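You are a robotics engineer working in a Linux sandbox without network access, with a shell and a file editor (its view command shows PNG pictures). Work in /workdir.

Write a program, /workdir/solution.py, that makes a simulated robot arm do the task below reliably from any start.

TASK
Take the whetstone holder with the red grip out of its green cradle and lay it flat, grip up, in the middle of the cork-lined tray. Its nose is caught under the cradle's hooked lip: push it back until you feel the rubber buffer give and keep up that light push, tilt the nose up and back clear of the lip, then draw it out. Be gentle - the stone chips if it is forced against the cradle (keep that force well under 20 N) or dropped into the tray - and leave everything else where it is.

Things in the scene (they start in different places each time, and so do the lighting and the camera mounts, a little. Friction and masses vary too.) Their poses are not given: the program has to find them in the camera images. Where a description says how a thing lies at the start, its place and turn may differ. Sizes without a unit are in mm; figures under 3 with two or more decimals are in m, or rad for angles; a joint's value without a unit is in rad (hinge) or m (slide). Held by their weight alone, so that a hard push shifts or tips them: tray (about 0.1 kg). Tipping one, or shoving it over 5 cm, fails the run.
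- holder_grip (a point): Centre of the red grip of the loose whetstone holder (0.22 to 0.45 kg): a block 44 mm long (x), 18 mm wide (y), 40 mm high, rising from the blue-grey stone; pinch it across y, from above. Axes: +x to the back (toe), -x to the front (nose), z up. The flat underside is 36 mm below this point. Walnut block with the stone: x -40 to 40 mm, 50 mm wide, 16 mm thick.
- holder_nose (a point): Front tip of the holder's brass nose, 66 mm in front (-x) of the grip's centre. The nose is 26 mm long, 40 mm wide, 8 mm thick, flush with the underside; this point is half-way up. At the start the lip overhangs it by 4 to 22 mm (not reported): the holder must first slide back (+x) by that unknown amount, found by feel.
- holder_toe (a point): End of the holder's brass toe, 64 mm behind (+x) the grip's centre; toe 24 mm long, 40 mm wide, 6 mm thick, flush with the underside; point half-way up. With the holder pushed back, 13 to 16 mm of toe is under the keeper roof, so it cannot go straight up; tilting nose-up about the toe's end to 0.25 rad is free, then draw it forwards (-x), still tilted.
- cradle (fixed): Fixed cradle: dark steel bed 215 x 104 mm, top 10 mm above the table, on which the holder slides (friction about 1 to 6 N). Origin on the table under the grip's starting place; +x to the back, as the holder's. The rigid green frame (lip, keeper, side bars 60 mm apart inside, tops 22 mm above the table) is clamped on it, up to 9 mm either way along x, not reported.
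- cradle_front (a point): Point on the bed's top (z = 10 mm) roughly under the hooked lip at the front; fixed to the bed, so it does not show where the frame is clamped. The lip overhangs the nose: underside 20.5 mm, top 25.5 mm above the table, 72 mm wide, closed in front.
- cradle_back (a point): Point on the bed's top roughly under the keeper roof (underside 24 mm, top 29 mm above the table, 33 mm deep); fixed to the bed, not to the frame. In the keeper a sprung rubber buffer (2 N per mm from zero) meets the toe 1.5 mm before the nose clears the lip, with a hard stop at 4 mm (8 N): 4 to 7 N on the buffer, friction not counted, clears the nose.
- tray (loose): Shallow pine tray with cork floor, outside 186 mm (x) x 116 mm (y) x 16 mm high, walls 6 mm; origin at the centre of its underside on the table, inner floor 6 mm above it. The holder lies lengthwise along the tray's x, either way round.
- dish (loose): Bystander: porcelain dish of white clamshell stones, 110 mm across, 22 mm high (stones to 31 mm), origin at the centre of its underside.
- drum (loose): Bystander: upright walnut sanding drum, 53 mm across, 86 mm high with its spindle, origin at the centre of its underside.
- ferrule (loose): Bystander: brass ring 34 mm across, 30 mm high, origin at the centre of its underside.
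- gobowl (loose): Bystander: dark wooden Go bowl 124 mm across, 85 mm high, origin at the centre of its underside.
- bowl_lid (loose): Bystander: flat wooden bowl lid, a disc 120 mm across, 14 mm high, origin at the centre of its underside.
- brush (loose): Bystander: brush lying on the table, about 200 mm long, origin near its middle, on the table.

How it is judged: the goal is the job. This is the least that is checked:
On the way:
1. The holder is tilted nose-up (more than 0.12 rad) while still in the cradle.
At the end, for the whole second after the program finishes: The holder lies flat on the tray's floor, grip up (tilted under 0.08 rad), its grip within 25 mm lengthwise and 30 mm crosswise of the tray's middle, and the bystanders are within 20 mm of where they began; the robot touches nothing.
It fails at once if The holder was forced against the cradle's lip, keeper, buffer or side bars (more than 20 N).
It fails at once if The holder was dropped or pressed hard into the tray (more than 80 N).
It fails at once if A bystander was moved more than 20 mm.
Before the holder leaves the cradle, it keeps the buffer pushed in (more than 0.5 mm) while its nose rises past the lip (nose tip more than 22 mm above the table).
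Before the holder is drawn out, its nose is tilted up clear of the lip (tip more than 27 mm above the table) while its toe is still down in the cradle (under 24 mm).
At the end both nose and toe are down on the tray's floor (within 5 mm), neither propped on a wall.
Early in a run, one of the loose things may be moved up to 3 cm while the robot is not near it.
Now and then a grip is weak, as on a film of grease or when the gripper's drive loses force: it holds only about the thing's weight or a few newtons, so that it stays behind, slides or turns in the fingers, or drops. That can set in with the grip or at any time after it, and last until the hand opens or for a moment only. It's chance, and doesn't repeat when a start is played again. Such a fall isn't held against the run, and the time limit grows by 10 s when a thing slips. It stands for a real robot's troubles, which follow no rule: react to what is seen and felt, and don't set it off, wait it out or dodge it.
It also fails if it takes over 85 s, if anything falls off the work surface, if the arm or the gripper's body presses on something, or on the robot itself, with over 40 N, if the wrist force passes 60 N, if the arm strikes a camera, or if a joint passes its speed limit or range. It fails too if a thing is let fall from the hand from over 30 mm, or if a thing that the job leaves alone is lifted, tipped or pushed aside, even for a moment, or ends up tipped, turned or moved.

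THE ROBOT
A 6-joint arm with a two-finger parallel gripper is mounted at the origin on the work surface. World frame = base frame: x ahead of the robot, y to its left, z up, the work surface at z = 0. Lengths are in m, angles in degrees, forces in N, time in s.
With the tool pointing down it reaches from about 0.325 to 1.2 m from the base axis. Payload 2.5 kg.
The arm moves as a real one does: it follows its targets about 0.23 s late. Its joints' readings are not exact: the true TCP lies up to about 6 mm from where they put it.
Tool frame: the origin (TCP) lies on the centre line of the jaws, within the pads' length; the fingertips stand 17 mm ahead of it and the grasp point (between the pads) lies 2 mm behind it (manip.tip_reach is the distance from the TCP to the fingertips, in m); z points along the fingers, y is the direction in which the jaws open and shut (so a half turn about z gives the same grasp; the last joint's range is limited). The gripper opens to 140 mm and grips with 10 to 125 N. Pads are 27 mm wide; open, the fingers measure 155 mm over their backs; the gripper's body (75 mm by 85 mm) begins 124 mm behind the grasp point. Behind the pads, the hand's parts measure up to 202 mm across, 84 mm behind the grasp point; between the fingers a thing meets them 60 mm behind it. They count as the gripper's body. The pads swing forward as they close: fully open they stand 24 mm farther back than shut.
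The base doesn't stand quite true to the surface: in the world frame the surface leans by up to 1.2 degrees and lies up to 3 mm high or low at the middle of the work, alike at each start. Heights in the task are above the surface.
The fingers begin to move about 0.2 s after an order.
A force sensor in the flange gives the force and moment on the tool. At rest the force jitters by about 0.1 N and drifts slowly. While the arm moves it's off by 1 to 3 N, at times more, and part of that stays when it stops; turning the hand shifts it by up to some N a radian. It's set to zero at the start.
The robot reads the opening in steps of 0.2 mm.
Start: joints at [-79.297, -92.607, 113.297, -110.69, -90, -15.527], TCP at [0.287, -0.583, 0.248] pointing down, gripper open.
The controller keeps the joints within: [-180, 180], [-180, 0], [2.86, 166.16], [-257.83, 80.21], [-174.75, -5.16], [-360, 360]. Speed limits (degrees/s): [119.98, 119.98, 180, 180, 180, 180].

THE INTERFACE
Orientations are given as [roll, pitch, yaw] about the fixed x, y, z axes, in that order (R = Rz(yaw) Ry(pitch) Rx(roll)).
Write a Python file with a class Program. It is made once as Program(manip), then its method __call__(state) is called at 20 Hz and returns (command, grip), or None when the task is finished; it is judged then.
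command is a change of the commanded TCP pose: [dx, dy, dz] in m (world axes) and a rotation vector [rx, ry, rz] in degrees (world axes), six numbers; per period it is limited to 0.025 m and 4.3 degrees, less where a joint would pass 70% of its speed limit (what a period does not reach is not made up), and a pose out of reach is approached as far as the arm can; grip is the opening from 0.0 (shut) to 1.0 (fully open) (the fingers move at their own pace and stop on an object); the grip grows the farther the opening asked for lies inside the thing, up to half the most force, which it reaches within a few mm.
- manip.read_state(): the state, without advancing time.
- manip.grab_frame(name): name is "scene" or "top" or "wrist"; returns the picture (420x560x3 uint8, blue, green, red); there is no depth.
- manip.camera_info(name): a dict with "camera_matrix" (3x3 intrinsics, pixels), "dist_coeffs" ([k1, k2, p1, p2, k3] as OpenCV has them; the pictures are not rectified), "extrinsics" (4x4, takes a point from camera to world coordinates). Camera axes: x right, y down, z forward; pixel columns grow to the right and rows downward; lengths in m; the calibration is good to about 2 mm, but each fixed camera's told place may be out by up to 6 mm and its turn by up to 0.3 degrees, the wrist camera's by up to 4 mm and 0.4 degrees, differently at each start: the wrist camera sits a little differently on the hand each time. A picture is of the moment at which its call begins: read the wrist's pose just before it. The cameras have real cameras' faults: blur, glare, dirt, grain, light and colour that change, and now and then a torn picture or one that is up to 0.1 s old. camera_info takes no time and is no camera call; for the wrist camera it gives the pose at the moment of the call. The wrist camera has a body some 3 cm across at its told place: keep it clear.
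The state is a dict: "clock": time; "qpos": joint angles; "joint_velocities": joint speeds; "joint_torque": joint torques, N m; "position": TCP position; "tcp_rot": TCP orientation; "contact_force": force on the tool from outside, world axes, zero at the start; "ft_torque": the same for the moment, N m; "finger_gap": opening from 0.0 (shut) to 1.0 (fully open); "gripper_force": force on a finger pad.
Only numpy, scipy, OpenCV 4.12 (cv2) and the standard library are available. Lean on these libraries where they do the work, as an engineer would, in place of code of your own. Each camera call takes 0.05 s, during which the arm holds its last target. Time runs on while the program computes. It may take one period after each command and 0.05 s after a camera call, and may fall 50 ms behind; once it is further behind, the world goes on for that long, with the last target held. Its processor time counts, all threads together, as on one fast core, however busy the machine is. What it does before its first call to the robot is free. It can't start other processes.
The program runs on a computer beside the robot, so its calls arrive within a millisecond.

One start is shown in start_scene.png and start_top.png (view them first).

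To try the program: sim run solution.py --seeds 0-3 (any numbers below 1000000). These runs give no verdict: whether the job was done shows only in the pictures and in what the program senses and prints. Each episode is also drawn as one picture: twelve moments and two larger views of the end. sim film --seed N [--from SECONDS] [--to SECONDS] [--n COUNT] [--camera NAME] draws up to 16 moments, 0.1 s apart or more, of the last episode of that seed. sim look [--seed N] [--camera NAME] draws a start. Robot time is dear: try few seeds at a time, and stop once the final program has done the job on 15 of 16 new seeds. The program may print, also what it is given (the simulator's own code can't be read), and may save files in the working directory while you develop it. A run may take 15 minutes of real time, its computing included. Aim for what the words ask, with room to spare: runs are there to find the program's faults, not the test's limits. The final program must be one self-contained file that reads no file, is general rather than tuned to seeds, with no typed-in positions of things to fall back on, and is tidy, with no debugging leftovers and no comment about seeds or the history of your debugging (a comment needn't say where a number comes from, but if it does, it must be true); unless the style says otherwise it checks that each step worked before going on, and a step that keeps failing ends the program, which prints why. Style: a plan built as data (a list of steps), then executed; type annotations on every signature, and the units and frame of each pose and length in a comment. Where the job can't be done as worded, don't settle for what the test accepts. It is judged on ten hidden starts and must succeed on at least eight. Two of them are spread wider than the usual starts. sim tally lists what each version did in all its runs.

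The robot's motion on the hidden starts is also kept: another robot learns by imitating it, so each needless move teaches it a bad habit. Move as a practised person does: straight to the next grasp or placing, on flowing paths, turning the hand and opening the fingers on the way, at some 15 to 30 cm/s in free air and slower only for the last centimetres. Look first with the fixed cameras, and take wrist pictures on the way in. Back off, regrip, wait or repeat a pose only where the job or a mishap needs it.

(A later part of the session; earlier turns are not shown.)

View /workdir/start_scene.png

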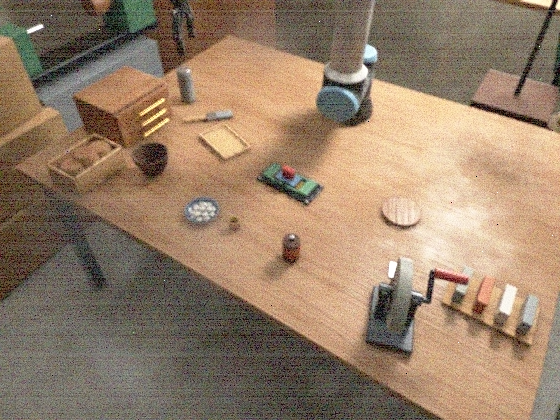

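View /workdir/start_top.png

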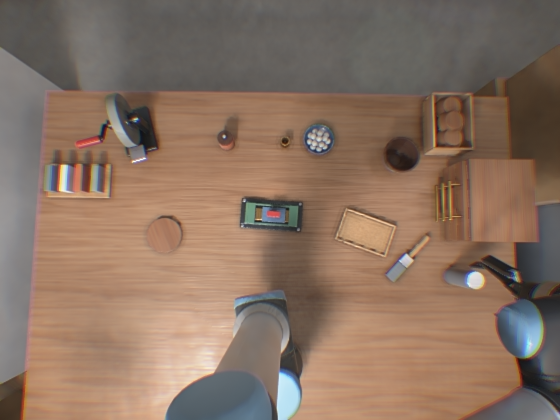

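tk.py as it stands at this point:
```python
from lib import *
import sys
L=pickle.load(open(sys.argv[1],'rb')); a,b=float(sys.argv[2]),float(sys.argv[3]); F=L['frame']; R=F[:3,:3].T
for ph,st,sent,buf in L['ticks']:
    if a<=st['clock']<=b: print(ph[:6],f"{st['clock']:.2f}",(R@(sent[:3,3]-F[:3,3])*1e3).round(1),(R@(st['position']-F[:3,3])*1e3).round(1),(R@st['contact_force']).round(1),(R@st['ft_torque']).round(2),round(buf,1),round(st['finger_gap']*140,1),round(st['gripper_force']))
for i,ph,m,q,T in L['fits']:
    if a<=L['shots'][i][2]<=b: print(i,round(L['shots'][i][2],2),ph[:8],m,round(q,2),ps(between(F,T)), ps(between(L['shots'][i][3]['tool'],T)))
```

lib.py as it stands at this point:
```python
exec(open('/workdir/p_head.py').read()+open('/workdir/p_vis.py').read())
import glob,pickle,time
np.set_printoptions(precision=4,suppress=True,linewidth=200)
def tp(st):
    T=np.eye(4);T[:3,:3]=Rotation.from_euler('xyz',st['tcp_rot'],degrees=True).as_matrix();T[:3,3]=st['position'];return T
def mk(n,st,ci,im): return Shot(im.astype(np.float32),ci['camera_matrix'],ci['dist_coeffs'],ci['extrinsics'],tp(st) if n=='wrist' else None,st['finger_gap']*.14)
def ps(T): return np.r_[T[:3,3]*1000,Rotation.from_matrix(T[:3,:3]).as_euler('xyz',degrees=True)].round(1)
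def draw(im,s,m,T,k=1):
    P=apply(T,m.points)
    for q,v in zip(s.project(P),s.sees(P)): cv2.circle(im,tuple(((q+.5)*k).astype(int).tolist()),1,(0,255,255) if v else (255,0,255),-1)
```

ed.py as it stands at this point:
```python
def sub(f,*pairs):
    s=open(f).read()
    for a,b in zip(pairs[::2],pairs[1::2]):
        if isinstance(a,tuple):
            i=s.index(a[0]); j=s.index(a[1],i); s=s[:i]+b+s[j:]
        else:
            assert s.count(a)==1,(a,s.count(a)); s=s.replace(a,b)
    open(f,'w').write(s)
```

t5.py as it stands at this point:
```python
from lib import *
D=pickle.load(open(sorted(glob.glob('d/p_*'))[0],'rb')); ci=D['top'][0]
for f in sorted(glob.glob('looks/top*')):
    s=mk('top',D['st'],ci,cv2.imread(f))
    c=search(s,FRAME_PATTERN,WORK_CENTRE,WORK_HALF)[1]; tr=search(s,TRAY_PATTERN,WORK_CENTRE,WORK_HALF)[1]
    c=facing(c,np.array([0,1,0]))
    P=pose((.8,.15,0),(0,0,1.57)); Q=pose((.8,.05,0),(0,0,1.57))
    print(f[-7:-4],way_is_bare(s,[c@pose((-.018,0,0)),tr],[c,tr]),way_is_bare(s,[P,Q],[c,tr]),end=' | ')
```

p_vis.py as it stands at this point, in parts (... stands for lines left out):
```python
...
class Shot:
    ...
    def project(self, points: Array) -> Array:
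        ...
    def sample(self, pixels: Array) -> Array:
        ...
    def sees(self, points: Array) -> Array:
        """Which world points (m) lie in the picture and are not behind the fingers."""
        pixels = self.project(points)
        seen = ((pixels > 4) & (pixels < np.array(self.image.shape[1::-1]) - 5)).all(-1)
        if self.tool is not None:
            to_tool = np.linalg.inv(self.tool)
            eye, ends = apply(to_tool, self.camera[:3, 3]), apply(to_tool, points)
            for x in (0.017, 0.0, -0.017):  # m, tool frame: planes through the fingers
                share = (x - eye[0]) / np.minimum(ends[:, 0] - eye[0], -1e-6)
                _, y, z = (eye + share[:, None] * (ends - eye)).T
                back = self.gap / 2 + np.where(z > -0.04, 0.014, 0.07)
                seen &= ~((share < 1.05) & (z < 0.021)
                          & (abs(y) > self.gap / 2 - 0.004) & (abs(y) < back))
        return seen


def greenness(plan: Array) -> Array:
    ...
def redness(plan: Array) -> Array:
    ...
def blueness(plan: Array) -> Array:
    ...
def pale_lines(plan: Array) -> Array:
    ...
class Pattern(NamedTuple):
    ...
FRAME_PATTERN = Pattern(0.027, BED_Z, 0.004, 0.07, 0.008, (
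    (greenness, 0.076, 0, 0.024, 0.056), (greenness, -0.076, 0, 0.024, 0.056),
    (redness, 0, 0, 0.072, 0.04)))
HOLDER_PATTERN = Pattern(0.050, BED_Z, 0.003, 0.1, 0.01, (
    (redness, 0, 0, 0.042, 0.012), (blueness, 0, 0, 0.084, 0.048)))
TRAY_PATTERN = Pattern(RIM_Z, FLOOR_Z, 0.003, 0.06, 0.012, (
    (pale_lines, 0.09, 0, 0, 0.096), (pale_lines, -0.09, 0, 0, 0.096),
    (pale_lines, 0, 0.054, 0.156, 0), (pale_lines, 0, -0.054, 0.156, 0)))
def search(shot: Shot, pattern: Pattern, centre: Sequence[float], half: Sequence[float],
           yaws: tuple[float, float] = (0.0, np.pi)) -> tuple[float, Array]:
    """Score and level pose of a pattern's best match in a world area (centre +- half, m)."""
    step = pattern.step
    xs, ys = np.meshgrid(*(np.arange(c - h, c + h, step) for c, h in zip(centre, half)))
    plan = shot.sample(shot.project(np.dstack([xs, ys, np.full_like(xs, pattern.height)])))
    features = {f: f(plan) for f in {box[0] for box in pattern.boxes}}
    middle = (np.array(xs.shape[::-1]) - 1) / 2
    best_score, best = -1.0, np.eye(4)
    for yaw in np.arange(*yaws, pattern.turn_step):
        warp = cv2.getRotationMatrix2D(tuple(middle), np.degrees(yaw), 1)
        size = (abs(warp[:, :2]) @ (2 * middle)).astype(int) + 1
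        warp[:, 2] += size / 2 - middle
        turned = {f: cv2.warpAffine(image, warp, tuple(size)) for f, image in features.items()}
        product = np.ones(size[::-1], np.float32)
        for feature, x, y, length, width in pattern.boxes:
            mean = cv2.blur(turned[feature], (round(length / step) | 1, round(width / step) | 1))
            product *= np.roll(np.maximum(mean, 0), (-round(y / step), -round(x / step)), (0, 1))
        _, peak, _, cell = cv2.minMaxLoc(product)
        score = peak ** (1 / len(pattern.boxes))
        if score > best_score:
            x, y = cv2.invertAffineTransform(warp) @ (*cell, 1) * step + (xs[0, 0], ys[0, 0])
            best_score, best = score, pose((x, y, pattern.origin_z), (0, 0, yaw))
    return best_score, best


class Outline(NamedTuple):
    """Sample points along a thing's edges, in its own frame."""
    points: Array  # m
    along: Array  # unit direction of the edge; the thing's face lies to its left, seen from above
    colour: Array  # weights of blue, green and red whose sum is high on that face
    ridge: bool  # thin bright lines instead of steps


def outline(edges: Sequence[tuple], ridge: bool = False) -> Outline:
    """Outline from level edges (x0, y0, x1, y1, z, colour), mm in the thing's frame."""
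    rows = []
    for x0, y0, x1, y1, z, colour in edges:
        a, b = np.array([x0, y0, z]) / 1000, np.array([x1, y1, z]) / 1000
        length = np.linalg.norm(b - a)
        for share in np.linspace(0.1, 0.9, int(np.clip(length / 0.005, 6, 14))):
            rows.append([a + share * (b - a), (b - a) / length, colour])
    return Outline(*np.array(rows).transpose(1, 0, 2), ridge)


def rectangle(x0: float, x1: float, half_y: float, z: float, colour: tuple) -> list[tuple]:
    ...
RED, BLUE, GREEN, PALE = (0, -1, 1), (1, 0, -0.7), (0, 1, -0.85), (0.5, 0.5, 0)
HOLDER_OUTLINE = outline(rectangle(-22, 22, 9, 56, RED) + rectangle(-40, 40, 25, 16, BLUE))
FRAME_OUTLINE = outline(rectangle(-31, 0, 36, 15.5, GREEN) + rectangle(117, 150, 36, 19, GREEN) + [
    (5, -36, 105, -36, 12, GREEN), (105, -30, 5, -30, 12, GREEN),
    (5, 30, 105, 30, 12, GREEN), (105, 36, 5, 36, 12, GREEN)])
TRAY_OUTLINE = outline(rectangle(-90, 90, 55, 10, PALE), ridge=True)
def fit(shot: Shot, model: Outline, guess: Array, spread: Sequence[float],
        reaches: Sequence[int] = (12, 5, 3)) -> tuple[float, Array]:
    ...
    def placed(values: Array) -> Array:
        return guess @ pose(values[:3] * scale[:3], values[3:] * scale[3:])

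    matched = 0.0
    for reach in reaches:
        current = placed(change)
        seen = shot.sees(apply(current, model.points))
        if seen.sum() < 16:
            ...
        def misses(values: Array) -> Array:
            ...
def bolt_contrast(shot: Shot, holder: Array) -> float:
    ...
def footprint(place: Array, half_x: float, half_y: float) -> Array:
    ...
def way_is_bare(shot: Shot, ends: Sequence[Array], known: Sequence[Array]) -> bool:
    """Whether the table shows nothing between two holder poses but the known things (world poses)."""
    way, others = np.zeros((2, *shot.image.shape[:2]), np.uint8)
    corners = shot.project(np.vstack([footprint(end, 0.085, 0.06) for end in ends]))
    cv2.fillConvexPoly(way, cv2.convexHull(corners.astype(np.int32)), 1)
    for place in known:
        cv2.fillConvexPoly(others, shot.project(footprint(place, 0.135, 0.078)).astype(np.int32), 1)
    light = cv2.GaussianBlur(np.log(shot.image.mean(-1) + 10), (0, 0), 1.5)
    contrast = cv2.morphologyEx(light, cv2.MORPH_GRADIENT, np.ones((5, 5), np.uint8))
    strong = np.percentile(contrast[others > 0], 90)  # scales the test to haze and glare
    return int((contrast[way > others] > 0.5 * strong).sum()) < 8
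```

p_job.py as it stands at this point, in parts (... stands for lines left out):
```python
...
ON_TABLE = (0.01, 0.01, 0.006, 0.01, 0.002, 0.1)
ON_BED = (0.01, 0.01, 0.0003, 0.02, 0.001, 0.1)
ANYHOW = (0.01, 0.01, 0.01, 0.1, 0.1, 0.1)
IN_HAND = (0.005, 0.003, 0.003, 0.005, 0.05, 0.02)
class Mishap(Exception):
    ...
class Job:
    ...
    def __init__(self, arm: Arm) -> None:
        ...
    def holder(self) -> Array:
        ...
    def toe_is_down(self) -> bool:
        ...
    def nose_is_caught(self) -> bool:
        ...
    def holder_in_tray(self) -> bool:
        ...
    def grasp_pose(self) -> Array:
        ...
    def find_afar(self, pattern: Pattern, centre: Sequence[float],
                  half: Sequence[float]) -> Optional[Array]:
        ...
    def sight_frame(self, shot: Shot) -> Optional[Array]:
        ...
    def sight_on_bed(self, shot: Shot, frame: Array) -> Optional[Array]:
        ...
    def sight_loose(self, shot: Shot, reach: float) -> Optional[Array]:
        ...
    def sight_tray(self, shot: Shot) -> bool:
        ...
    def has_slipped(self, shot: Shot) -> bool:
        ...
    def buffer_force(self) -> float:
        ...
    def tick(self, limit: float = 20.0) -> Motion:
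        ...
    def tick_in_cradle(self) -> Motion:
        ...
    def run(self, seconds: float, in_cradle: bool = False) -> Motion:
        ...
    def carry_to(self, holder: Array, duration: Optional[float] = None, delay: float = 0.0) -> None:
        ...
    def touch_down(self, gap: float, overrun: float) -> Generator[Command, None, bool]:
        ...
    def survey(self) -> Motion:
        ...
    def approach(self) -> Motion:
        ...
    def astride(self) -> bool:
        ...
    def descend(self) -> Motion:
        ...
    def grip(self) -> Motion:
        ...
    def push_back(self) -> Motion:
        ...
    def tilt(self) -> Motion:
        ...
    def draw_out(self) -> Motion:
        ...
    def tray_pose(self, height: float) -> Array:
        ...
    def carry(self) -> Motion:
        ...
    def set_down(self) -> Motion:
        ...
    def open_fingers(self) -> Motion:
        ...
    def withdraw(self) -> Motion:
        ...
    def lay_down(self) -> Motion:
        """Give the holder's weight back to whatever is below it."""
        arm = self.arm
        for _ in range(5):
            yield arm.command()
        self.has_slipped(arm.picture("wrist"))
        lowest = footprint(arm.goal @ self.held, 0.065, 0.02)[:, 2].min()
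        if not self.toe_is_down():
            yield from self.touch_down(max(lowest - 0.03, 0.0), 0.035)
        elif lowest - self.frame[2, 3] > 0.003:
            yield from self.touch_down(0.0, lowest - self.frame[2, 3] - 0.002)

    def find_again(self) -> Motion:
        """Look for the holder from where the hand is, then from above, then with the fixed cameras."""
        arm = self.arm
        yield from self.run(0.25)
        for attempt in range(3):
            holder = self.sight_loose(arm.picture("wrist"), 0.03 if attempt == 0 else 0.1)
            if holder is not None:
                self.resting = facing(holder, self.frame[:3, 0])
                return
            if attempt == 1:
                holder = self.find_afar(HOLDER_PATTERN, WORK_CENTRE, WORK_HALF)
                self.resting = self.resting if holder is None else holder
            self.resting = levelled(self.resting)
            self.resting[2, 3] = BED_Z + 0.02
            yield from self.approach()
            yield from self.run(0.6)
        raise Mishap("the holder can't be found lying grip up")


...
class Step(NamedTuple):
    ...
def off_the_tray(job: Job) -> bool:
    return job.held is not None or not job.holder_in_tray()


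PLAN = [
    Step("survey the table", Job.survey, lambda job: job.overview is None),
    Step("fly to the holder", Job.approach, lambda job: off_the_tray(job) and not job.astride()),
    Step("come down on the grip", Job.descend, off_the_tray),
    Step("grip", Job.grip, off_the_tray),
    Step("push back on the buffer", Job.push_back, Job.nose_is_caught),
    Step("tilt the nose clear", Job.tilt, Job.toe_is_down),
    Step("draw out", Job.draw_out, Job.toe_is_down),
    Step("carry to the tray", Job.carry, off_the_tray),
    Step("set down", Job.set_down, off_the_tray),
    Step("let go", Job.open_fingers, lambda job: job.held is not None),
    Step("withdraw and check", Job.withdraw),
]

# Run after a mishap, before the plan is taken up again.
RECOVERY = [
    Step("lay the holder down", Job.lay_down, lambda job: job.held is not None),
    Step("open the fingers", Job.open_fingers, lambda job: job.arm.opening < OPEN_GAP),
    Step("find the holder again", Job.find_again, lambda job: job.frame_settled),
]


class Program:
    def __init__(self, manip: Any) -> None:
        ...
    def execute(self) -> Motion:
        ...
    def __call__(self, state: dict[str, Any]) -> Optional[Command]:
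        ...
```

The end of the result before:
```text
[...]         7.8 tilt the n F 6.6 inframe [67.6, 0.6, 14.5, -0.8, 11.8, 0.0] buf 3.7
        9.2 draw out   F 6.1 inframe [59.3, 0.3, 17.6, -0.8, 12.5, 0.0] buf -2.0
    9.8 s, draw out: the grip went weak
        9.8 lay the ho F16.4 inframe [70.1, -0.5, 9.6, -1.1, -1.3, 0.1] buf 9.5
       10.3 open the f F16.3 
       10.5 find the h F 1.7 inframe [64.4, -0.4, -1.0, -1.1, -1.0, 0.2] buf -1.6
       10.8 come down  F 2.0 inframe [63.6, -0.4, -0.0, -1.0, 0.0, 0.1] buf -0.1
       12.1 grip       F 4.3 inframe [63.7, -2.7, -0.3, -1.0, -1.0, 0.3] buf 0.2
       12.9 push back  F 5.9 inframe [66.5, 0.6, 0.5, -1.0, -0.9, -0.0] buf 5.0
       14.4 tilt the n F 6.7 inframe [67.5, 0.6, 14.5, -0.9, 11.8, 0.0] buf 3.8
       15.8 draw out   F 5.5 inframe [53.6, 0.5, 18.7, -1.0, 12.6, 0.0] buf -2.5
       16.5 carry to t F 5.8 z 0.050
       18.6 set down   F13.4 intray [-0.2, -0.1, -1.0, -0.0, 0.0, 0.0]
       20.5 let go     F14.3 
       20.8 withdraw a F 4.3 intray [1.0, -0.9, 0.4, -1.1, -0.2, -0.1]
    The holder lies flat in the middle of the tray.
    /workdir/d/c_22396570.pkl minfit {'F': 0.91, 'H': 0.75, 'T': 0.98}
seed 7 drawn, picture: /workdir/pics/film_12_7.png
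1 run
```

```bash
cd /workdir; python3 tk.py d/c_22339991.pkl 9.0 10.3; python3 tk.py d/c_22396570.pkl 9.1 10.7; cat > sv.py <<'E'
from lib import *
import sys
L=pickle.load(open(sys.argv[1],'rb')); o=[]
M={'H':HOLDER_OUTLINE,'F':FRAME_OUTLINE,'T':TRAY_OUTLINE}
for i in map(int,sys.argv[2:]):
    n,ph,t,d=L['shots'][i]; s=Shot(**d); im=cv2.resize(d['image'],None,fx=2,fy=2,interpolation=cv2.INTER_CUBIC)
    for m in 'HFT':
        f=[x for x in L['fits'] if x[0]==i and x[2]==m]
        if f: draw(im,s,M[m],max(f,key=lambda x:x[3])[4],2)
    im=im[150:750,400:850].copy(); cv2.putText(im,f'{i} {ph[:8]} {t:.1f}',(5,20),0,.6,(255,255,255)); o.append(im)
while len(o)%4: o.append(o[0]*0)
cv2.imwrite('m.png',np.vstack([np.hstack(o[i:i+4]) for i in range(0,len(o),4)]))
E
python3 sv.py d/c_22339991.pkl 7 8 9 10 11 12 13 14
```

View /workdir/m.png

```text
tilt t 9.04 [77.3  1.3 54.5] [74.5  1.7 51.5] [-7.3 -3.2 -2. ] [ 0.15  1.34 -0.05] 3.6 15.6 61
tilt t 9.09 [77.4  1.3 54.6] [75.   1.7 52.1] [-7.8 -3.3 -2.5] [ 0.11  1.31 -0.01] 3.5 15.6 61
tilt t 9.14 [77.5  1.3 54.7] [75.5  1.7 52.6] [-7.8 -2.4 -1.9] [0.12 1.28 0.  ] 3.4 15.6 61
tilt t 9.19 [77.5  1.3 54.7] [75.9  1.7 53.1] [-8.6 -2.6 -2.9] [0.13 1.28 0.01] 3.4 15.6 61
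tilt t 9.24 [77.5  1.3 54.7] [76.2  1.7 53.4] [-9.1 -3.  -3. ] [ 0.1   1.28 -0.01] 3.4 15.6 61
draw o 9.29 [77.4  1.3 54.7] [76.5  1.7 53.7] [-8.9 -3.6 -2.8] [0.08 1.26 0.02] 3.4 15.6 61
draw o 9.39 [77.   1.3 54.8] [76.8  1.7 54. ] [-9.2 -3.6 -3.5] [ 0.07  1.24 -0.01] 3.3 15.6 61
draw o 9.44 [76.   1.3 55. ] [76.9  1.7 54.1] [-8.8 -3.8 -3.3] [ 0.07  1.21 -0.01] 3.2 15.6 61
draw o 9.49 [74.2  1.3 55.4] [76.9  1.7 54.2] [-8.8 -3.4 -3.6] [0.06 1.18 0.  ] 3.1 15.6 61
draw o 9.54 [71.7  1.3 56. ] [76.8  1.7 54.3] [-8.3 -3.5 -3.5] [0.04 1.05 0.  ] 2.8 15.6 61
draw o 9.59 [68.5  1.3 56.7] [76.4  1.6 54.4] [-7.2 -4.3 -4.3] [-0.12  0.75  0.02] 1.9 15.6 61
draw o 9.64 [65.   1.3 57.5] [75.8  1.7 54.5] [-5.8 -4.3 -6.1] [-0.3   0.17  0.02] 0.3 15.6 61
draw o 9.69 [61.5  1.3 58.2] [74.8  1.7 54.7] [-3.8 -3.1 -5.8] [-0.09 -0.46  0.05] -1.4 15.6 61
draw o 9.74 [58.4  1.3 59. ] [73.2  1.7 55.2] [-2.6 -3.4 -4.6] [-0.13 -0.91  0.05] -2.7 15.6 61
draw o 9.79 [55.8  1.3 59.5] [71.1  1.6 55.7] [-2.6 -3.4 -4.5] [-0.09 -0.89  0.04] -2.6 15.6 61
draw o 9.84 [54.   1.3 59.9] [68.5  1.6 56.3] [-2.2 -3.3 -4.6] [-0.1  -0.88  0.04] -2.6 15.6 61
draw o 9.89 [53.   1.3 60.1] [65.8  1.6 56.9] [-1.9 -2.5 -5.3] [-0.09 -0.83  0.06] -2.4 15.6 61
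lay th 9.94 [52.6  1.3 60.2] [63.   1.6 57.6] [-2.3 -2.6 -5.3] [-0.1  -0.8   0.03] -2.2 15.6 61
lay th 10.14 [52.6  1.3 60.2] [55.3  1.6 59.3] [-2.8 -3.4 -3.9] [-0.06 -0.78  0.04] -2.3 15.6 61
lay th 10.19 [52.6  1.3 60.2] [54.5  1.6 59.5] [-2.9 -3.2 -4. ] [-0.08 -0.79  0.05] -2.3 15.6 61
lay th 10.24 [52.6  1.3 60.2] [53.9  1.6 59.6] [-3.  -3.6 -4.2] [-0.09 -0.8   0.04] -2.4 15.6 61
lay th 10.29 [52.6  1.3 60.2] [53.4  1.6 59.7] [-3.  -3.5 -4.9] [-0.08 -0.79  0.04] -2.3 15.6 61
8 9.29 tilt the H 0.83 [67.6  0.6 13.7 -1.  10.9  0. ] [  -0.    -0.4   41.  -180.     1.6  180. ]
9 9.94 draw out H 0.94 [57.4  0.5 19.8 -0.9  1.1 -0. ] [  -3.1   -0.4   38.1 -179.8   12.  -179.8]
10 9.99 draw out H 0.94 [54.6  0.6 20.1 -0.8  1.2  0.1] [  -3.    -0.3   38.4 -179.8   11.9 -179.9]
11 10.04 draw out H 0.94 [52.3  0.5 20.6 -0.9  1.8 -0.2] [  -2.9   -0.4   38.4 -179.8   11.3 -179.6]
11 10.04 draw out H 0.91 [52.6  0.6 21.7 -0.5  1.  -0.1] [  -2.9   -0.3   37.3 -179.4   12.1 -179.7]
tilt t 9.13 [77.7  3.1 55.3] [75.8  3.4 53.4] [-8.1 -1.3 -1. ] [ 0.32  1.45 -0.05] 3.8 15.8 61
tilt t 9.18 [77.7  3.1 55.3] [76.2  3.4 53.8] [-7.5 -1.  -1. ] [ 0.31  1.44 -0.07] 3.8 15.8 61
draw o 9.23 [77.7  3.1 55.3] [76.5  3.4 54.2] [-7.9 -0.7 -1.3] [ 0.29  1.42 -0.05] 3.7 15.8 61
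draw o 9.33 [77.3  3.1 55.4] [76.9  3.4 54.6] [-8.7 -1.  -1.6] [ 0.29  1.43 -0.07] 3.8 15.8 62
draw o 9.38 [76.3  3.1 55.6] [77.   3.4 54.7] [-8.6 -0.6 -1.3] [ 0.26  1.43 -0.09] 3.8 15.8 62
draw o 9.43 [74.5  3.1 56. ] [77.   3.4 54.8] [-8.7 -0.3 -1.7] [ 0.25  1.36 -0.06] 3.6 15.8 62
draw o 9.48 [71.9  3.1 56.6] [77.   3.4 54.9] [-8.1 -0.7 -1.2] [ 0.23  1.23 -0.07] 3.2 15.8 62
draw o 9.53 [68.7  3.1 57.3] [76.6  3.4 55. ] [-6.6 -0.6 -2.6] [ 0.16  0.92 -0.06] 2.4 15.8 62
draw o 9.58 [65.2  3.1 58.1] [76.   3.4 55.2] [-4.7 -1.5 -4.7] [-0.05  0.32 -0.01] 0.7 15.8 62
draw o 9.63 [61.6  3.1 58.9] [74.9  3.4 55.4] [-3.1 -1.3 -4.2] [-0.02 -0.38 -0.02] -1.3 15.8 62
draw o 9.68 [58.4  3.1 59.6] [73.4  3.4 55.8] [-1.9 -1.7 -3.5] [ 0.01 -0.99  0.  ] -3.0 15.8 62
draw o 9.73 [55.9  3.1 60.2] [71.3  3.2 56.5] [-3.1 -1.3 -1.1] [ 0.1  -0.52 -0.  ] -1.7 18.9 62
lay th 9.78 [68.8  3.1 57.2] [68.8  3.1 57.2] [-1.3 -1.1 -1.6] [ 0.1  -0.64 -0.  ] -2.0 19.0 0
lay th 9.83 [68.8  3.1 57.2] [66.   3.1 57.9] [-2.  -1.3 -0.5] [ 0.09 -0.63 -0.02] -2.0 19.0 0
lay th 9.88 [68.8  3.1 57.2] [63.8  3.1 58.4] [-3.7 -2.2  0.4] [ 0.07 -0.32  0.  ] -1.1 19.0 0
lay th 9.93 [68.8  3.1 57.2] [63.8  3.2 58.4] [-3.2 -2.  -0. ] [ 0.08 -0.4  -0.01] -1.3 19.0 0
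lay th 9.98 [68.8  3.1 57.2] [64.9  2.8 58.5] [-3.9 -1.1  7.7] [ 0.23  0.84 -0.05] 2.1 15.1 62
lay th 10.03 [68.8  3.1 57.2] [65.9  2.7 58.4] [-5.6 -1.1  3.4] [ 0.11  0.77 -0.03] 7.0 15.0 62
lay th 10.23 [67.9  2.7 58. ] [67.9  2.7 57.8] [-11.8   0.5  12.9] [ 0.55  3.31 -0.14] 9.0 15.1 63
open t 10.28 [67.9  2.7 58. ] [68.1  2.7 57.8] [-12.4   0.5  14. ] [ 0.61  3.51 -0.16] 9.5 15.1 63
open t 10.33 [67.9  2.7 58. ] [68.1  2.6 57.8] [-12.5   0.8  13.7] [ 0.62  3.54 -0.14] 9.6 15.1 63
open t 10.38 [67.9  2.7 58. ] [68.1  2.6 57.9] [-10.6   0.4  11. ] [ 0.56  2.5  -0.11] 6.7 15.1 63
open t 10.43 [67.9  2.7 58. ] [68.1  2.5 58. ] [-8.  -0.2  8.3] [ 0.43  1.58 -0.11] 4.2 15.1 62
open t 10.48 [67.9  2.7 58. ] [68.   2.5 58.1] [-7.8  0.3  7.7] [ 0.43  1.55 -0.09] 4.1 15.1 62
find t 10.53 [67.9  2.7 58. ] [68.   2.7 58. ] [-2.3 -1.2 -0.2] [ 0.02 -0.55 -0.01] -1.7 25.0 0
find t 10.58 [67.9  2.7 58. ] [68.   2.7 57.9] [-2.  -1.1 -0.7] [ 0.02 -0.53  0.01] -1.7 37.4 0
find t 10.63 [67.9  2.7 58. ] [68.   2.7 57.9] [-2.6 -1.3 -0.4] [ 0.02 -0.55  0.01] -1.8 48.6 0
find t 10.68 [67.9  2.7 58. ] [67.9  2.7 58. ] [-2.2 -1.1 -0.4] [ 0.01 -0.52  0.02] -1.7 50.0 0
8 9.23 tilt the H 0.94 [67.6  0.4 14.  -0.7 11.5  0.1] [  -0.3   -2.5   41.2 -179.9    1.4  179.8]
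9 10.03 lay the  H 0.92 [67.7 -0.3 12.8 -0.9 -1.1  0.1] [-12.4  -2.3  43.9 179.9  14.7 180. ]
10 10.08 lay the  H 0.92 [68.7 -0.1 12.6 -0.9 -1.5  0.3] [-12.7  -2.2  43.7 179.9  15.1 179.9]
11 10.13 lay the  H 0.92 [69.3 -0.2 12.5 -0.9 -1.5  0.3] [-12.8  -2.2  43.7 179.9  15.2 179.8]
11 10.13 lay the  H 0.93 [69.2 -0.4  9.7 -1.1 -1.3  0.1] [ -13.4   -2.4   46.4  179.8   15.  -180. ]
```

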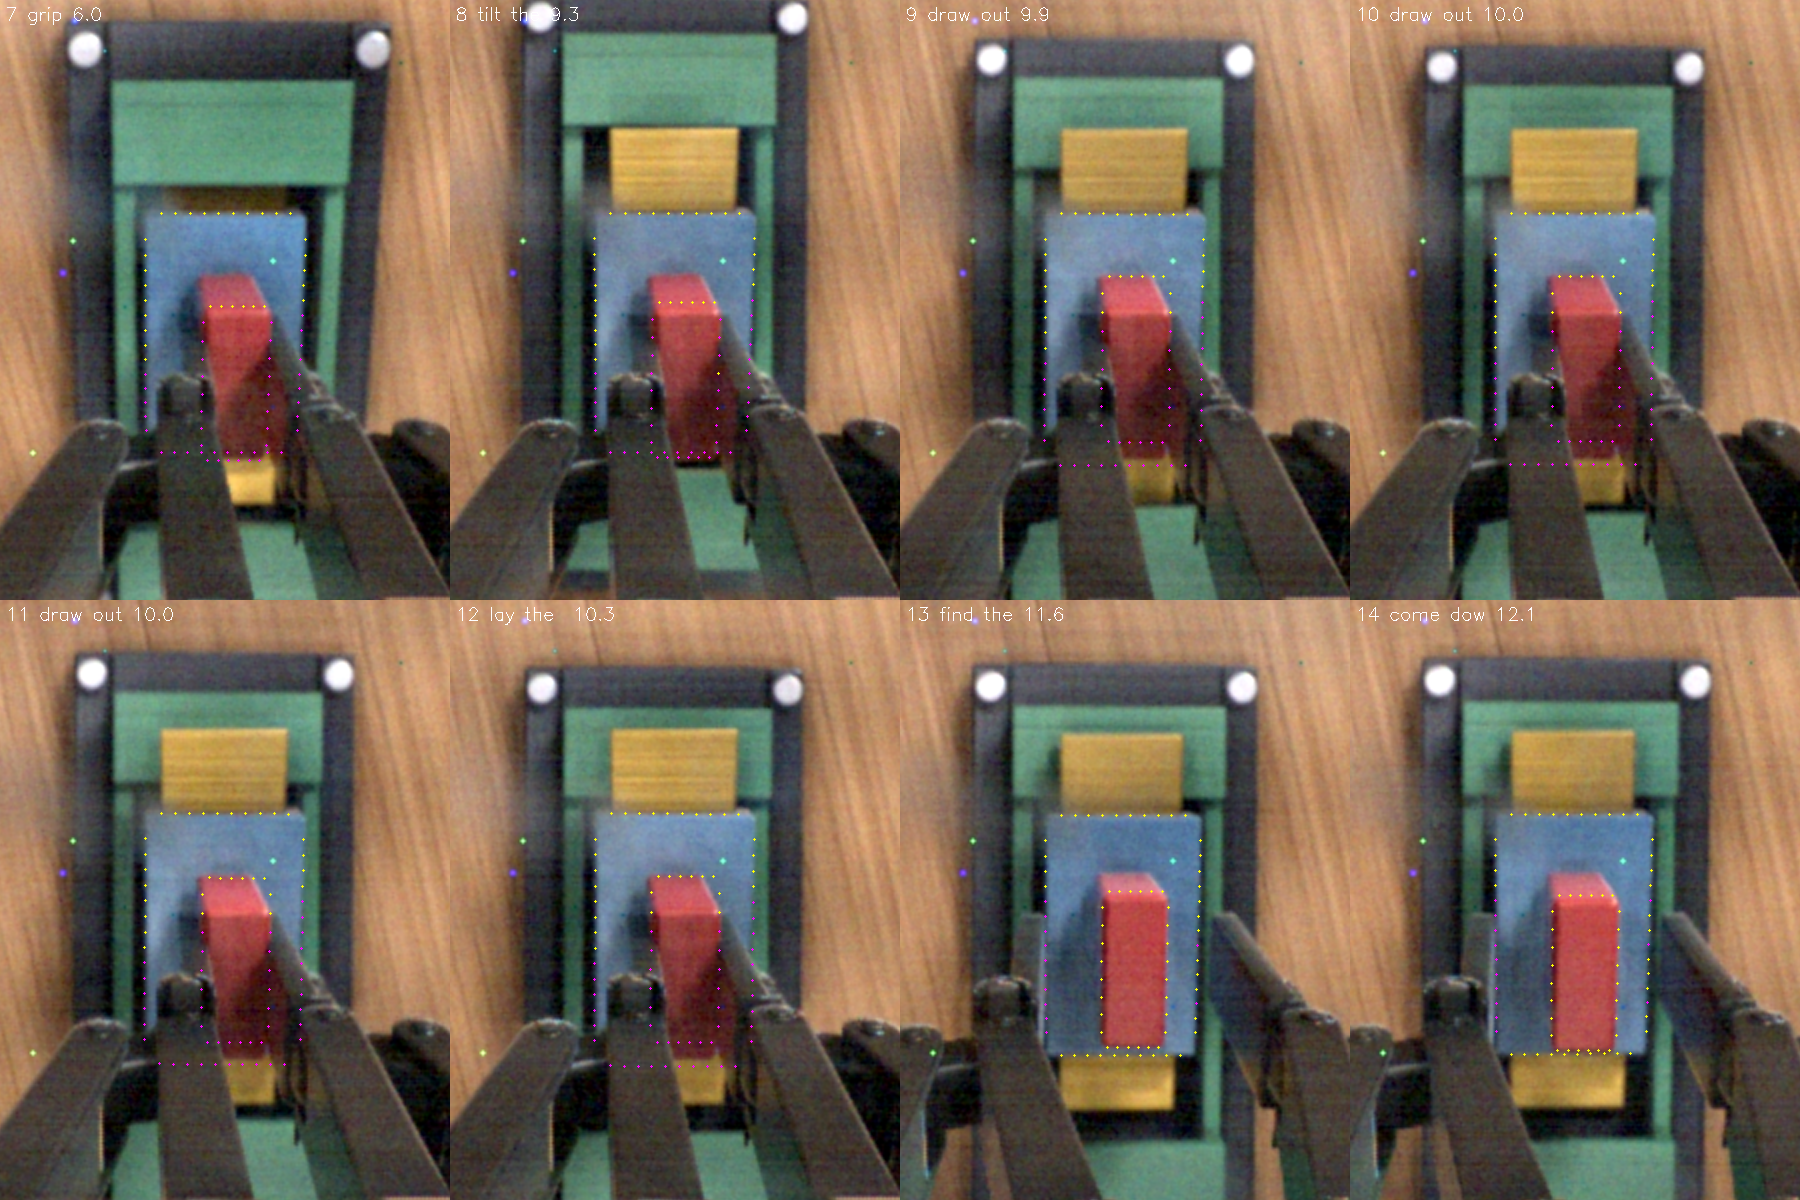

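```bash
cd /workdir; python3 tk.py d/c_22339991.pkl 32.2 33.6 | cut -c1-130
python3 - <<'E'
from ed import sub
sub('p_vis.py',
"    ridge: bool  #","    gate: Array  # a point is used only when the camera lies this way from it; zero for always\n    ridge: bool  #",
("def outline(","def fit("),'''def edge(start: tuple, end: tuple, z: float, colour: tuple, gate: tuple = (0, 0, 0)) -> list[list]:
    """Sample points of a level edge; its ends (x, y) and z in mm in the thing's frame."""
    a, b = np.array([*start, z]) / 1000, np.array([*end, z]) / 1000
    length = np.linalg.norm(b - a)
    return [[a + share * (b - a), (b - a) / length, colour, gate]
            for share in np.linspace(0.1, 0.9, int(np.clip(length / 0.005, 8, 14)))]


def rectangle(x0: float, x1: float, half_y: float, z: float, colour: tuple) -> list[list]:
    """Sample points around a level face, mm in the thing's frame."""
    corners = [(x0, -half_y), (x1, -half_y), (x1, half_y), (x0, half_y)]
    return [row for i in range(4) for row in edge(corners[i - 1], corners[i], z, colour)]


def outline(rows: list[list], ridge: bool = False) -> Outline:
    return Outline(*np.array(rows).transpose(1, 0, 2), ridge)


RED, BLUE, GREEN, PALE = (0, -1, 1), (1, 0, -0.7), (0, 1, -0.85), (0.5, 0.5, 0)
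HOLDER_OUTLINE = outline(
    rectangle(-40, 40, 25, 16, BLUE)
    + edge((-22, -9), (22, -9), 56, RED) + edge((22, 9), (-22, 9), 56, RED)
    # The red ends at the foot of the grip's end that faces the camera, and at the top of the other.
    + edge((-22, 9), (-22, -9), 16, RED, (-1, 0, 0)) + edge((22, -9), (22, 9), 56, RED, (-1, 0, 0))
    + edge((-22, 9), (-22, -9), 56, RED, (1, 0, 0)) + edge((22, -9), (22, 9), 16, RED, (1, 0, 0)))
FRAME_OUTLINE = outline(
    rectangle(-31, 0, 36, 15.5, GREEN) + rectangle(117, 150, 36, 19, GREEN)
    + edge((5, -36), (105, -36), 12, GREEN) + edge((105, -30), (5, -30), 12, GREEN)
    + edge((5, 30), (105, 30), 12, GREEN) + edge((105, 36), (5, 36), 12, GREEN))
TRAY_OUTLINE = outline(rectangle(-90, 90, 55, 10, PALE), ridge=True)


''',
"        seen = shot.sees(apply(current, model.points))\n","        eye = between(current, shot.camera)[:3, 3]\n        seen = shot.sees(apply(current, model.points)) & (((eye - model.points) * model.gate).sum(1) >= 0)\n",
("                back = self.gap","        return seen"),'''                pad = z > -0.04  # the links behind the pads stand wider
                inner = np.where(pad, self.gap / 2 - 0.004, max(self.gap / 2 - 0.004, 0.012))
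                outer = self.gap / 2 + np.where(pad, 0.014, 0.07)
                seen &= ~((share < 1.05) & (z < 0.021) & (abs(y) > inner) & (abs(y) < outer))
''')
sub('p_job.py',("        lowest = footprint","    def find_again"),'''        lowest = footprint(arm.goal @ self.held, 0.065, 0.02)[:, 2].min()
        yield from self.touch_down(max(lowest - 0.03, 0.0), 0.035)

''',"Job.lay_down, lambda job: job.held is not None)","Job.lay_down, lambda job: job.held is not None and not job.toe_is_down())")
sub('p_vis.py',"0.5 * strong","0.6 * strong")
E
cat > t6.py <<'E'
from lib import *
IN_HAND = (0.005, 0.003, 0.003, 0.005, 0.05, 0.02);ANYHOW = (0.01, 0.01, 0.01, 0.1, 0.1, 0.1);ON_BED = (0.01, 0.01, 0.0003, 0.02, 0.001, 0.1)
for fn in sorted(glob.glob('d/c_*')):
    L=pickle.load(open(fn,'rb')); print(fn); held=None;F=L['frame']
    for i,(n,ph,t,d) in enumerate(L['shots']):
        f=[x for x in L['fits'] if x[0]==i and x[2]=='H']
        if not f: continue
        s=Shot(**dict(d,image=d['image'].astype(np.float32))); old=max(f,key=lambda x:x[3])
        if ph=='grip':
            q,H=fit(s,HOLDER_OUTLINE,last,(0.003, 0.005, 0.001, 0.005, 0.01, 0.05)); held=between(s.tool,H); print(i,ph,round(q,2),ps(between(last,H)))
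        elif ph[:4] in('tilt','draw','set ','lay '):
            q,H=fit(s,HOLDER_OUTLINE,s.tool@held,IN_HAND); print(i,ph[:4],round(q,2),ps(between(s.tool@held,H)))
        else:
            q,H=fit(s,HOLDER_OUTLINE,old[4]@pose((.003,.002,0)),ON_BED if t<5 else ANYHOW); last=H; print(i,ph[:4],round(old[3],2),round(q,2),ps(between(F,old[4])),ps(between(F,H)))
for fn in sorted(glob.glob('d/b_*')):
    sh,log,F,H=pickle.load(open(fn,'rb')); s=mk(*sh[5]); q,H2=fit(s,HOLDER_OUTLINE,H,(0.003, 0.005, 0.001, 0.005, 0.01, 0.05)); held=between(s.tool,H2); print(fn,q,ps(between(H,H2)))
    for x in sh[6:-1]:
        if x[0]=='wrist': s=mk(*x); q,H=fit(s,HOLDER_OUTLINE,s.tool@held,IN_HAND); print(round(q,2),ps(between(s.tool@held,H)))
E
python3 t6.py; python3 t5.py
```

```text
grip 32.24 [-100.6   -0.8   34.2] [-100.7   -0.8   34.5] [-2.2 -2.9  1.6] [ 0.02  0.29 -0.03] 1.4 23.6 0
grip 32.29 [-100.6   -0.8   34.2] [-100.7   -0.8   34.4] [-2.  -2.8  1.5] [ 0.03  0.3  -0.03] 1.4 21.6 0
grip 32.34 [-100.6   -0.8   34.2] [-100.7   -0.8   34.3] [-2.  -2.5  1.3] [ 0.02  0.29 -0.02] 1.3 20.1 0
grip 32.39 [-100.6   -0.8   34.2] [-100.7   -0.8   34.3] [-2.  -2.7  1.5] [ 0.03  0.29 -0.02] 0.0 18.5 0
grip 32.49 [-100.6   -0.8   34.2] [-100.6   -1.    34.4] [-2.  -1.7  5.2] [0.49 0.35 0.03] 0.2 16.8 33
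carry  32.54 [-100.6   -0.8   34.3] [-100.6   -1.1   34.5] [-2.3 -1.8  6.4] [ 0.47  0.3  -0.02] 0.0 15.6 61
carry  32.64 [-100.6   -0.8   34.6] [-100.6   -1.1   34.5] [-2.3 -1.7  6.6] [0.44 0.31 0.03] 0.0 15.6 61
carry  32.69 [-100.5   -0.8   35.3] [-100.6   -1.1   34.5] [-1.5 -2.6  2.8] [ 0.03  0.24 -0.04] -0.1 16.1 47
carry  32.74 [-100.3   -0.9   36.7] [-100.6   -1.    34.5] [-1.6 -3.2  2.9] [-0.13  0.23 -0.06] -0.2 16.5 39
carry  32.79 [-100.1   -0.9   38.8] [-100.7   -1.    34.5] [-1.5 -3.8  0.7] [-0.18  0.4  -0.07] 0.3 16.5 38
carry  32.84 [-99.8  -1.   41.7] [-100.6   -0.8   34.6] [-1.  -3.1 -0.8] [-0.06  0.42 -0.06] 0.3 16.5 37
carry  32.89 [-99.3  -1.1  45.1] [-100.6   -0.6   35. ] [-1.1 -2.9 -2.4] [-0.05  0.46 -0.06] 0.5 16.5 37
carry  32.94 [-99.   -1.2  49.1] [-100.5   -0.6   35.8] [-2.3 -3.4 -2.8] [-0.07  0.49 -0.04] 0.5 16.5 36
carry  32.99 [-99.3  -1.3  53.2] [-100.3   -0.6   37.2] [-1.8 -3.2 -3. ] [-0.08  0.49 -0.04] 0.6 16.5 35
carry  33.04 [-100.8   -1.3   57.4] [-100.1   -0.6   39.2] [-1.9 -2.8 -1.6] [ 0.04  0.45 -0.01] 0.4 16.5 33
carry  33.09 [-104.2   -1.3   61.3] [-99.9  -0.7  41.6] [-1.5 -3.4 -2.1] [ 0.09  0.36 -0.04] 0.2 16.5 31
carry  33.14 [-109.7   -1.2   64.8] [-99.8  -0.8  44.6] [-1.6 -2.7 -2.7] [ 0.04  0.27 -0.03] -0.1 16.5 29
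carry  33.19 [-117.5   -1.    67.6] [-100.    -0.9   47.9] [-1.  -1.5 -1.6] [ 0.02  0.15 -0.  ] -0.4 16.5 27
carry  33.24 [-127.4   -0.8   69.8] [-101.1   -1.    51.5] [-0.9 -3.3 -0.6] [-0.06 -0.02 -0.04] -0.9 16.0 33
carry  33.29 [-139.1   -0.4   71.2] [-103.2   -1.1   55.1] [-0.1 -2.7 -0.8] [-0.07 -0.09 -0.05] -1.1 15.6 37
carry  33.34 [-152.2   -0.    71.9] [-106.9   -1.2   58.6] [-0.7 -3.5 -1.9] [-0.18 -0.16 -0.05] -1.3 15.3 36
carry  33.39 [-166.1    0.4   72.2] [-112.1   -1.1   61.8] [ 0.  -3.  -2.4] [-0.12 -0.28 -0.04] -1.6 14.8 36
open t 33.44 [-166.1    0.4   72.2] [-119.2   -1.5   64.8] [-1.7 -2.6  0.8] [ 0.04 -0.1  -0.04] -1.1 3.4 0
open t 33.49 [-166.1    0.4   72.2] [-128.    -1.3   67. ] [ 0.2 -2.7  0.6] [-0.09 -0.09 -0.02] -1.1 0.2 0
open t 33.54 [-166.1    0.4   72.2] [-137.7   -1.    68.7] [-1.9 -3.9  0.1] [-0.1   0.22 -0.02] -0.2 0.0 0
open t 33.59 [-166.1    0.4   72.2] [-146.1   -0.7   69.9] [-4.4 -1.9  0.7] [-0.07  0.29  0.02] -0.0 0.0 0
51 32.54 grip H 0.97 [-96.6  -2.3  -5.5  -1.5  -6.4  -0.2] [   0.8   -0.2   40.2 -180.    -0.5  179.8]
d/c_22032569.pkl
3 come 1.0 1.0 [45.4  0.5  0.  -1.3  0.   0.1] [45.7  0.4  0.  -1.3 -0.   0.1]
4 come 0.99 0.92 [45.6  0.4  0.1 -1.2  0.  -0.4] [45.8  0.4  0.1 -1.2 -0.  -0.4]
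5 come 1.0 0.99 [45.3  0.4 -0.5 -1.2  0.   0. ] [45.7  0.3 -0.5 -1.3 -0.  -0. ]
7 grip 0.85 [ 0.  -1.6 -0.7 -0.  -0.4  0.1]
8 tilt 0.89 [ 0.4  0.   1.6 -0.1 -1.5  0.3]
9 draw 0.9 [ 0.8  0.1  1.6  0.1 -2.6  0.2]
10 set  0.9 [ 1.8  0.4  1.6 -0.1 -3.7  0.4]
12 with 1.0 1.0 [-183.5 -267.    -2.    -1.4    0.    44. ] [-183.3 -266.7   -2.3   -1.4   -0.8   44. ]
d/c_22054761.pkl
3 come 1.0 1.0 [48.2 -0.6  0.1 -1.3  0.  -0.1] [48.5 -0.7  0.1 -1.4  0.  -0.1]
4 come 1.0 1.0 [48.2 -0.7 -0.  -1.4  0.  -0.1] [48.5 -0.7 -0.1 -1.5  0.  -0.1]
5 come 1.0 0.99 [48.2 -0.6 -0.1 -1.3  0.  -0.1] [48.4 -0.7 -0.2 -1.4  0.  -0.1]
7 grip 0.9 [-0.  -1.6 -0.5  0.  -0.6 -0. ]
8 lay  0.72 [ 4.2 -0.4 -0.7  0.  -0.  -0.3]
9 lay  0.65 [ 4.1 -0.4 -0.5 -0.1 -0.1 -0.3]
10 lay  0.65 [ 4.1 -0.4 -0.4 -0.1 -0.2 -0.2]
11 find 0.9 0.91 [64.3 -0.1 -1.6 -1.8 -0.6 -0.5] [64.5 -0.1 -1.7 -1.8 -1.  -0.5]
12 come 0.88 0.88 [63.6  0.  -0.2 -1.4  0.  -0.2] [64.5  0.1 -1.5 -1.5 -1.1 -0.2]
13 come 0.89 0.88 [63.4 -0.  -0.2 -1.5  0.  -0.2] [64.5 -0.1 -1.5 -1.7 -1.3 -0.4]
14 come 0.89 0.88 [63.4  0.1 -0.2 -1.4  0.  -0.1] [64.4  0.1 -1.5 -1.6 -1.  -0.3]
16 grip 0.89 [ 0.  -1.7  0.5  0.  -0.2  0. ]
17 tilt 0.84 [ 0.1 -0.2  1.7 -0.1 -1.5  0.1]
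18 draw 0.9 [ 0.8 -0.2  2.1  0.1 -2.7  0. ]
19 set  0.92 [ 0.7  0.4  0.9 -0.  -2.   0.3]
21 with 1.0 1.0 [-400.   -87.    -2.8   -1.5   -0.7  -13.1] [-399.6  -87.    -3.    -1.5   -1.4  -13.2]
d/c_22211913.pkl
3 come 0.97 0.99 [60.8  0.1  0.2 -1.3  0.  -0.3] [60.8  0.   0.1 -1.3 -0.  -0.3]
4 come 0.99 0.99 [60.9 -0.   0.  -1.4 -0.  -0.1] [61.  -0.1 -0.  -1.5 -0.  -0.2]
5 come 0.99 0.97 [60.8  0.   0.  -1.3 -0.  -0.1] [60.9 -0.  -0.  -1.3 -0.  -0.2]
8 grip 0.95 [ 0.1 -0.5 -0.2  0.  -0.5  0.1]
9 tilt 0.59 [-7.8  0.3  2.8 -0.1 12.3 -0.6]
10 tilt 0.63 [-8.8  0.3  4.8 -0.1 12.1 -0.7]
11 tilt 0.63 [-9.3  0.4  5.9 -0.1 11.8 -0.8]
12 lay  0.76 [-14.6   0.6  16.3   0.2  11.2  -0.6]
13 find 1.0 1.0 [62.6  0.3  7.8 -1.4  6.5 -0.3] [62.8  0.3  7.5 -1.3  6.4 -0.2]
14 come 1.0 1.0 [62.7  0.3  7.  -1.4  6.4 -0.1] [62.8  0.3  6.9 -1.4  6.2 -0.2]
15 come 0.94 0.94 [62.7  0.3  7.1 -1.4  6.2 -0.3] [62.9  0.3  6.9 -1.4  5.9 -0.4]
16 come 0.9 0.91 [62.5  0.1  7.5 -1.7  6.6 -0.4] [62.7  0.1  7.2 -1.7  6.6 -0.4]
19 grip 0.87 [-0.  -0.2  0.3 -0.1 -0.2  0.2]
20 tilt 0.86 [ 0.8  0.1  2.8 -0.  -3.1  0.6]
21 draw 0.88 [ 0.9 -0.   1.8  0.1 -3.1  0.2]
22 set  0.88 [ 1.4  0.1  1.3  0.1 -3.4 -0. ]
23 with 1.0 1.0 [-138.3  171.4  -10.    -1.5   -0.7  -12. ] [-137.9  171.4  -10.3   -1.5   -1.3  -12.1]
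d/c_22339991.pkl
3 come 1.0 0.89 [49.  -1.   0.1 -1.1  0.  -0. ] [49.5 -1.   0.1 -1.2 -0.  -0.1]
4 come 1.0 0.94 [48.9 -1.   0.  -1.   0.  -0.1] [49.3 -1.   0.1 -1.1 -0.  -0.2]
5 come 0.94 0.89 [49.  -0.9 -0.7 -1.1  0.  -0. ] [49.5 -1.  -0.6 -1.1 -0.  -0.1]
7 grip 0.69 [-0.5 -0.7  0.6  0.  -0.4 -0.2]
8 tilt 0.78 [ 0.  -0.   1.  -0.  -1.   0.4]
9 draw 0.68 [ 0.9 -0.   0.9  0.  -2.5  0.1]
10 draw 0.9 [ 1.4  0.1  3.9 -0.  -5.2  0.7]
11 draw 0.7 [ 1.3 -0.   2.3 -0.1 -4.5  0.4]
12 lay  0.72 [ 1.1 -0.1  1.8  0.  -3.7  0.1]
13 find 1.0 1.0 [45.4  0.3  8.2 -1.3  6.8  0.1] [45.6  0.4  7.8 -1.3  6.5  0. ]
14 come 0.97 0.99 [45.3  0.3  7.9 -1.2  6.7  0.1] [45.6  0.3  7.9 -1.2  6.1  0. ]
15 come 0.92 0.88 [44.9  0.1  8.7 -1.4  6.7 -0.1] [45.1  0.1  8.6 -1.4  6.4 -0.2]
16 come 0.85 0.83 [44.9  0.1  8.8 -1.4  6.3 -0.1] [45.1  0.2  8.5 -1.4  6.2 -0. ]
18 grip 0.64 [-0.2 -0.4  0.8 -0.  -0.2  0.5]
19 tilt 0.85 [ 1.5  0.1  4.6 -0.  -5.   0.7]
20 draw 0.88 [ 1.4  0.1  4.1 -0.1 -4.5  0.6]
21 draw 0.9 [ 1.4  0.   4.7 -0.  -4.5  0.4]
22 draw 0.95 [ 1.1 -0.   4.2 -0.  -3.8  0.6]
23 lay  0.74 [-0.2  0.  -0.2 -0.   0.5 -0.1]
24 find 1.0 1.0 [44.8 -0.5  8.  -1.3  6.9  0.3] [44.9 -0.5  7.8 -1.3  6.6  0.3]
25 come 0.92 1.0 [44.9 -0.5  8.1 -1.3  6.2  0.2] [45.2 -0.4  7.9 -1.3  5.9  0.1]
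26 come 0.92 0.9 [44.3 -0.5  8.6 -1.2  6.9  0.2] [44.6 -0.5  8.4 -1.2  6.5  0.1]
27 come 0.89 0.82 [44.2 -0.8  9.4 -1.5  6.4 -0. ] [44.4 -0.8  9.1 -1.5  6.3 -0. ]
29 grip 0.7 [ 0.  -0.2  0.3  0.  -0.4  0.4]
30 tilt 0.85 [ 1.3  0.   3.4 -0.  -4.4  0.4]
31 draw 0.9 [ 1.4 -0.   4.6 -0.  -4.7  0.5]
32 draw 0.88 [ 1.6  0.1  3.7 -0.  -4.7  0.8]
33 draw 0.83 [ 1.8 -0.   3.2  0.1 -4.2  0.4]
34 lay  0.9 [ 1.5  0.1  3.6 -0.  -4.7  0.5]
35 find 0.97 1.0 [44.8 -1.2  8.2 -1.1  6.7  0.5] [45.  -1.2  8.  -1.1  6.5  0.4]
36 come 0.95 0.99 [44.9 -1.2  8.3 -1.3  6.4  0.3] [45.1 -1.2  8.4 -1.3  5.8  0.3]
37 come 0.94 0.82 [44.3 -1.4  8.9 -1.3  6.7  0.4] [44.5 -1.4  8.7 -1.3  6.6  0.4]
38 come 0.87 0.82 [44.3 -1.4  8.7 -1.3  6.5  0.3] [44.5 -1.4  8.4 -1.3  6.3  0.4]
40 grip 0.68 [-0.1 -0.4  0.3 -0.  -0.1  0.2]
41 tilt 0.72 [ 1.1  0.   3.1 -0.1 -4.3  0.4]
42 draw 0.95 [ 1.5 -0.   3.7  0.1 -4.8  0.3]
43 draw 0.9 [ 1.3 -0.   4.2  0.  -4.7  0.5]
44 draw 0.9 [ 1.3  0.   4.2 -0.  -4.6  0.5]
45 find 0.55 0.45 [-62.6   4.3 -47.    3.5 -26.5  -2. ] [-58.5   5.1 -50.1   5.7 -30.1  -3.1]
46 find 1.0 1.0 [-95.8  -2.1  -4.7  -1.3  -6.7   0.1] [-95.2  -2.1  -4.6  -1.3  -8.   -0.1]
47 come 1.0 1.0 [-95.8  -1.8  -5.4  -1.4  -7.   -0.4] [-95.5  -1.8  -5.7  -1.4  -7.4  -0.4]
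48 come 1.0 1.0 [-96.   -1.8  -5.2  -1.4  -6.9  -0.5] [-95.7  -1.8  -5.3  -1.4  -7.5  -0.5]
49 come 1.0 1.0 [-95.8  -1.8  -6.   -1.3  -6.8  -0.3] [-95.4  -1.8  -6.   -1.3  -7.7  -0.4]
51 grip 0.79 [-0.3 -0.5  0.7  0.  -0.3  0.2]
52 find 0.87 0.84 [-116.1   10.   -11.3   -1.1   -1.8   -0.2] [-115.8   10.   -11.7   -1.1   -2.    -0.2]
53 come 1.0 1.0 [-115.1   10.2  -11.3   -1.3   -1.6   -0.1] [-114.6   10.2  -11.6   -1.3   -2.6   -0.3]
54 come 1.0 1.0 [-114.9   10.3  -11.9   -1.3   -2.    -0.2] [-114.5   10.3  -11.9   -1.3   -2.7   -0.3]
55 come 1.0 1.0 [-115.1   10.3  -12.    -1.3   -1.7   -0.3] [-114.7   10.3  -11.9   -1.3   -2.6   -0.4]
57 grip 0.77 [-0.  -0.5  0.9 -0.1 -0.2  0.7]
58 set  0.83 [ 1.1  0.1  1.8 -0.1 -4.3  0.2]
59 with 1.0 1.0 [-319.1    4.2   -7.3   -1.4   -1.8   -5.7] [-318.8    4.2   -7.6   -1.4   -2.3   -5.8]
d/c_22396570.pkl
3 come 0.99 0.89 [46.9 -0.5  0.  -0.7  0.   0.1] [47.2 -0.5  0.1 -0.8  0.   0. ]
4 come 0.97 0.89 [46.8 -0.6  0.3 -0.8  0.   0.1] [47.2 -0.6  0.3 -0.9  0.   0.1]
5 come 0.88 0.89 [46.9 -0.6 -0.2 -0.9  0.   0.2] [47.3 -0.6 -0.1 -0.9  0.   0.1]
7 grip 0.74 [-0.  -2.5 -0.1 -0.1 -0.8  0.1]
8 tilt 0.78 [-1.7 -0.   8.2 -0.2  0.8  0.3]
9 lay  0.97 [11.7 -0.1 -9.2 -0.1 -8.2 -0.1]
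10 lay  0.97 [12.  -0.1 -9.2 -0.1 -8.5 -0. ]
11 lay  0.97 [12.1 -0.1 -9.1 -0.1 -8.6 -0. ]
12 find 1.0 1.0 [64.4 -0.4 -1.  -1.1 -1.   0.2] [64.4 -0.3 -1.2 -1.1 -1.   0.2]
13 come 0.83 0.91 [63.8 -0.3 -0.  -1.   0.   0.4] [64.5 -0.3 -0.6 -1.  -2.   0.2]
14 come 0.84 1.0 [63.6 -0.4 -0.  -1.   0.   0. ] [64.5 -0.3 -1.2 -1.  -1.9 -0. ]
15 come 0.75 0.97 [63.3 -0.5 -0.1 -1.2  0.   0.1] [64.7 -0.4 -1.2 -1.2 -2.7 -0.1]
17 grip 0.87 [ 0.  -2.3  0.8 -0.  -0.1  0.4]
18 tilt 0.9 [ 0.1 -0.3  1.7  0.1 -1.1  0.3]
19 draw 0.9 [ 0.3 -0.3  1.6  0.1 -1.2  0.2]
20 set  0.9 [ 1.  -0.1  1.4 -0.  -1.8  0.2]
21 with 1.0 1.0 [-276.4 -248.1   -4.3   -1.    -0.2   50.1] [-276.2 -247.8   -4.6   -1.    -1.    50. ]
d/b_1799221756112.pkl 0.8378378378378378 [ 0.7 -1.1 -0.7 -0.  -0.7  0. ]
0.92 [ 0.7 -0.   0.8 -0.  -2.  -0.1]
0.82 [-2.   0.   5.4  0.   2.8 -0.1]
0.9 [ 1.5  0.   1.6 -0.1 -4.3 -0.1]
0.9 [ 1.4  0.   1.8 -0.2 -3.9  0.1]
d/b_1799221756207.pkl 0.8536585365853658 [-0.2 -5.1 -0.1  0.1 -0.3  0.1]
0.93 [ 0.4 -0.1  2.6  0.2 -2.  -0.2]
0.85 [-1.4  0.1  4.8  0.2  1.2 -0.1]
0.98 [ 0.5 -0.  -0.  -0.1 -1.4  0. ]
0.76 [ 0.  -0.1 -1.1 -0.   0.2 -0.1]
100 False False | 101 True False | 102 True False | 103 False False | 104 True False | 105 False False | 106 True False | 107 True False | 108 True False | 109 True False | 110 True False | 111 False False | 112 True False | 113 False False | 114 True False | 115 True False | 116 False False | 117 True False | 118 True False | 119 True False | 120 True False | 121 False False | 122 True False | 123 True False | 124 True False | 125 True False | 126 True False | 127 True False | 128 True False | 129 True False | 130 True False | 131 True False | 132 True False | 133 True False | 134 True False | 135 True False | 136 False False | 137 True False | 138 True False | 139 True False | 140 True False | 141 True False | 142 True False | 143 True False | 144 True False | 145 True False | 146 True False | 147 True False |
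```

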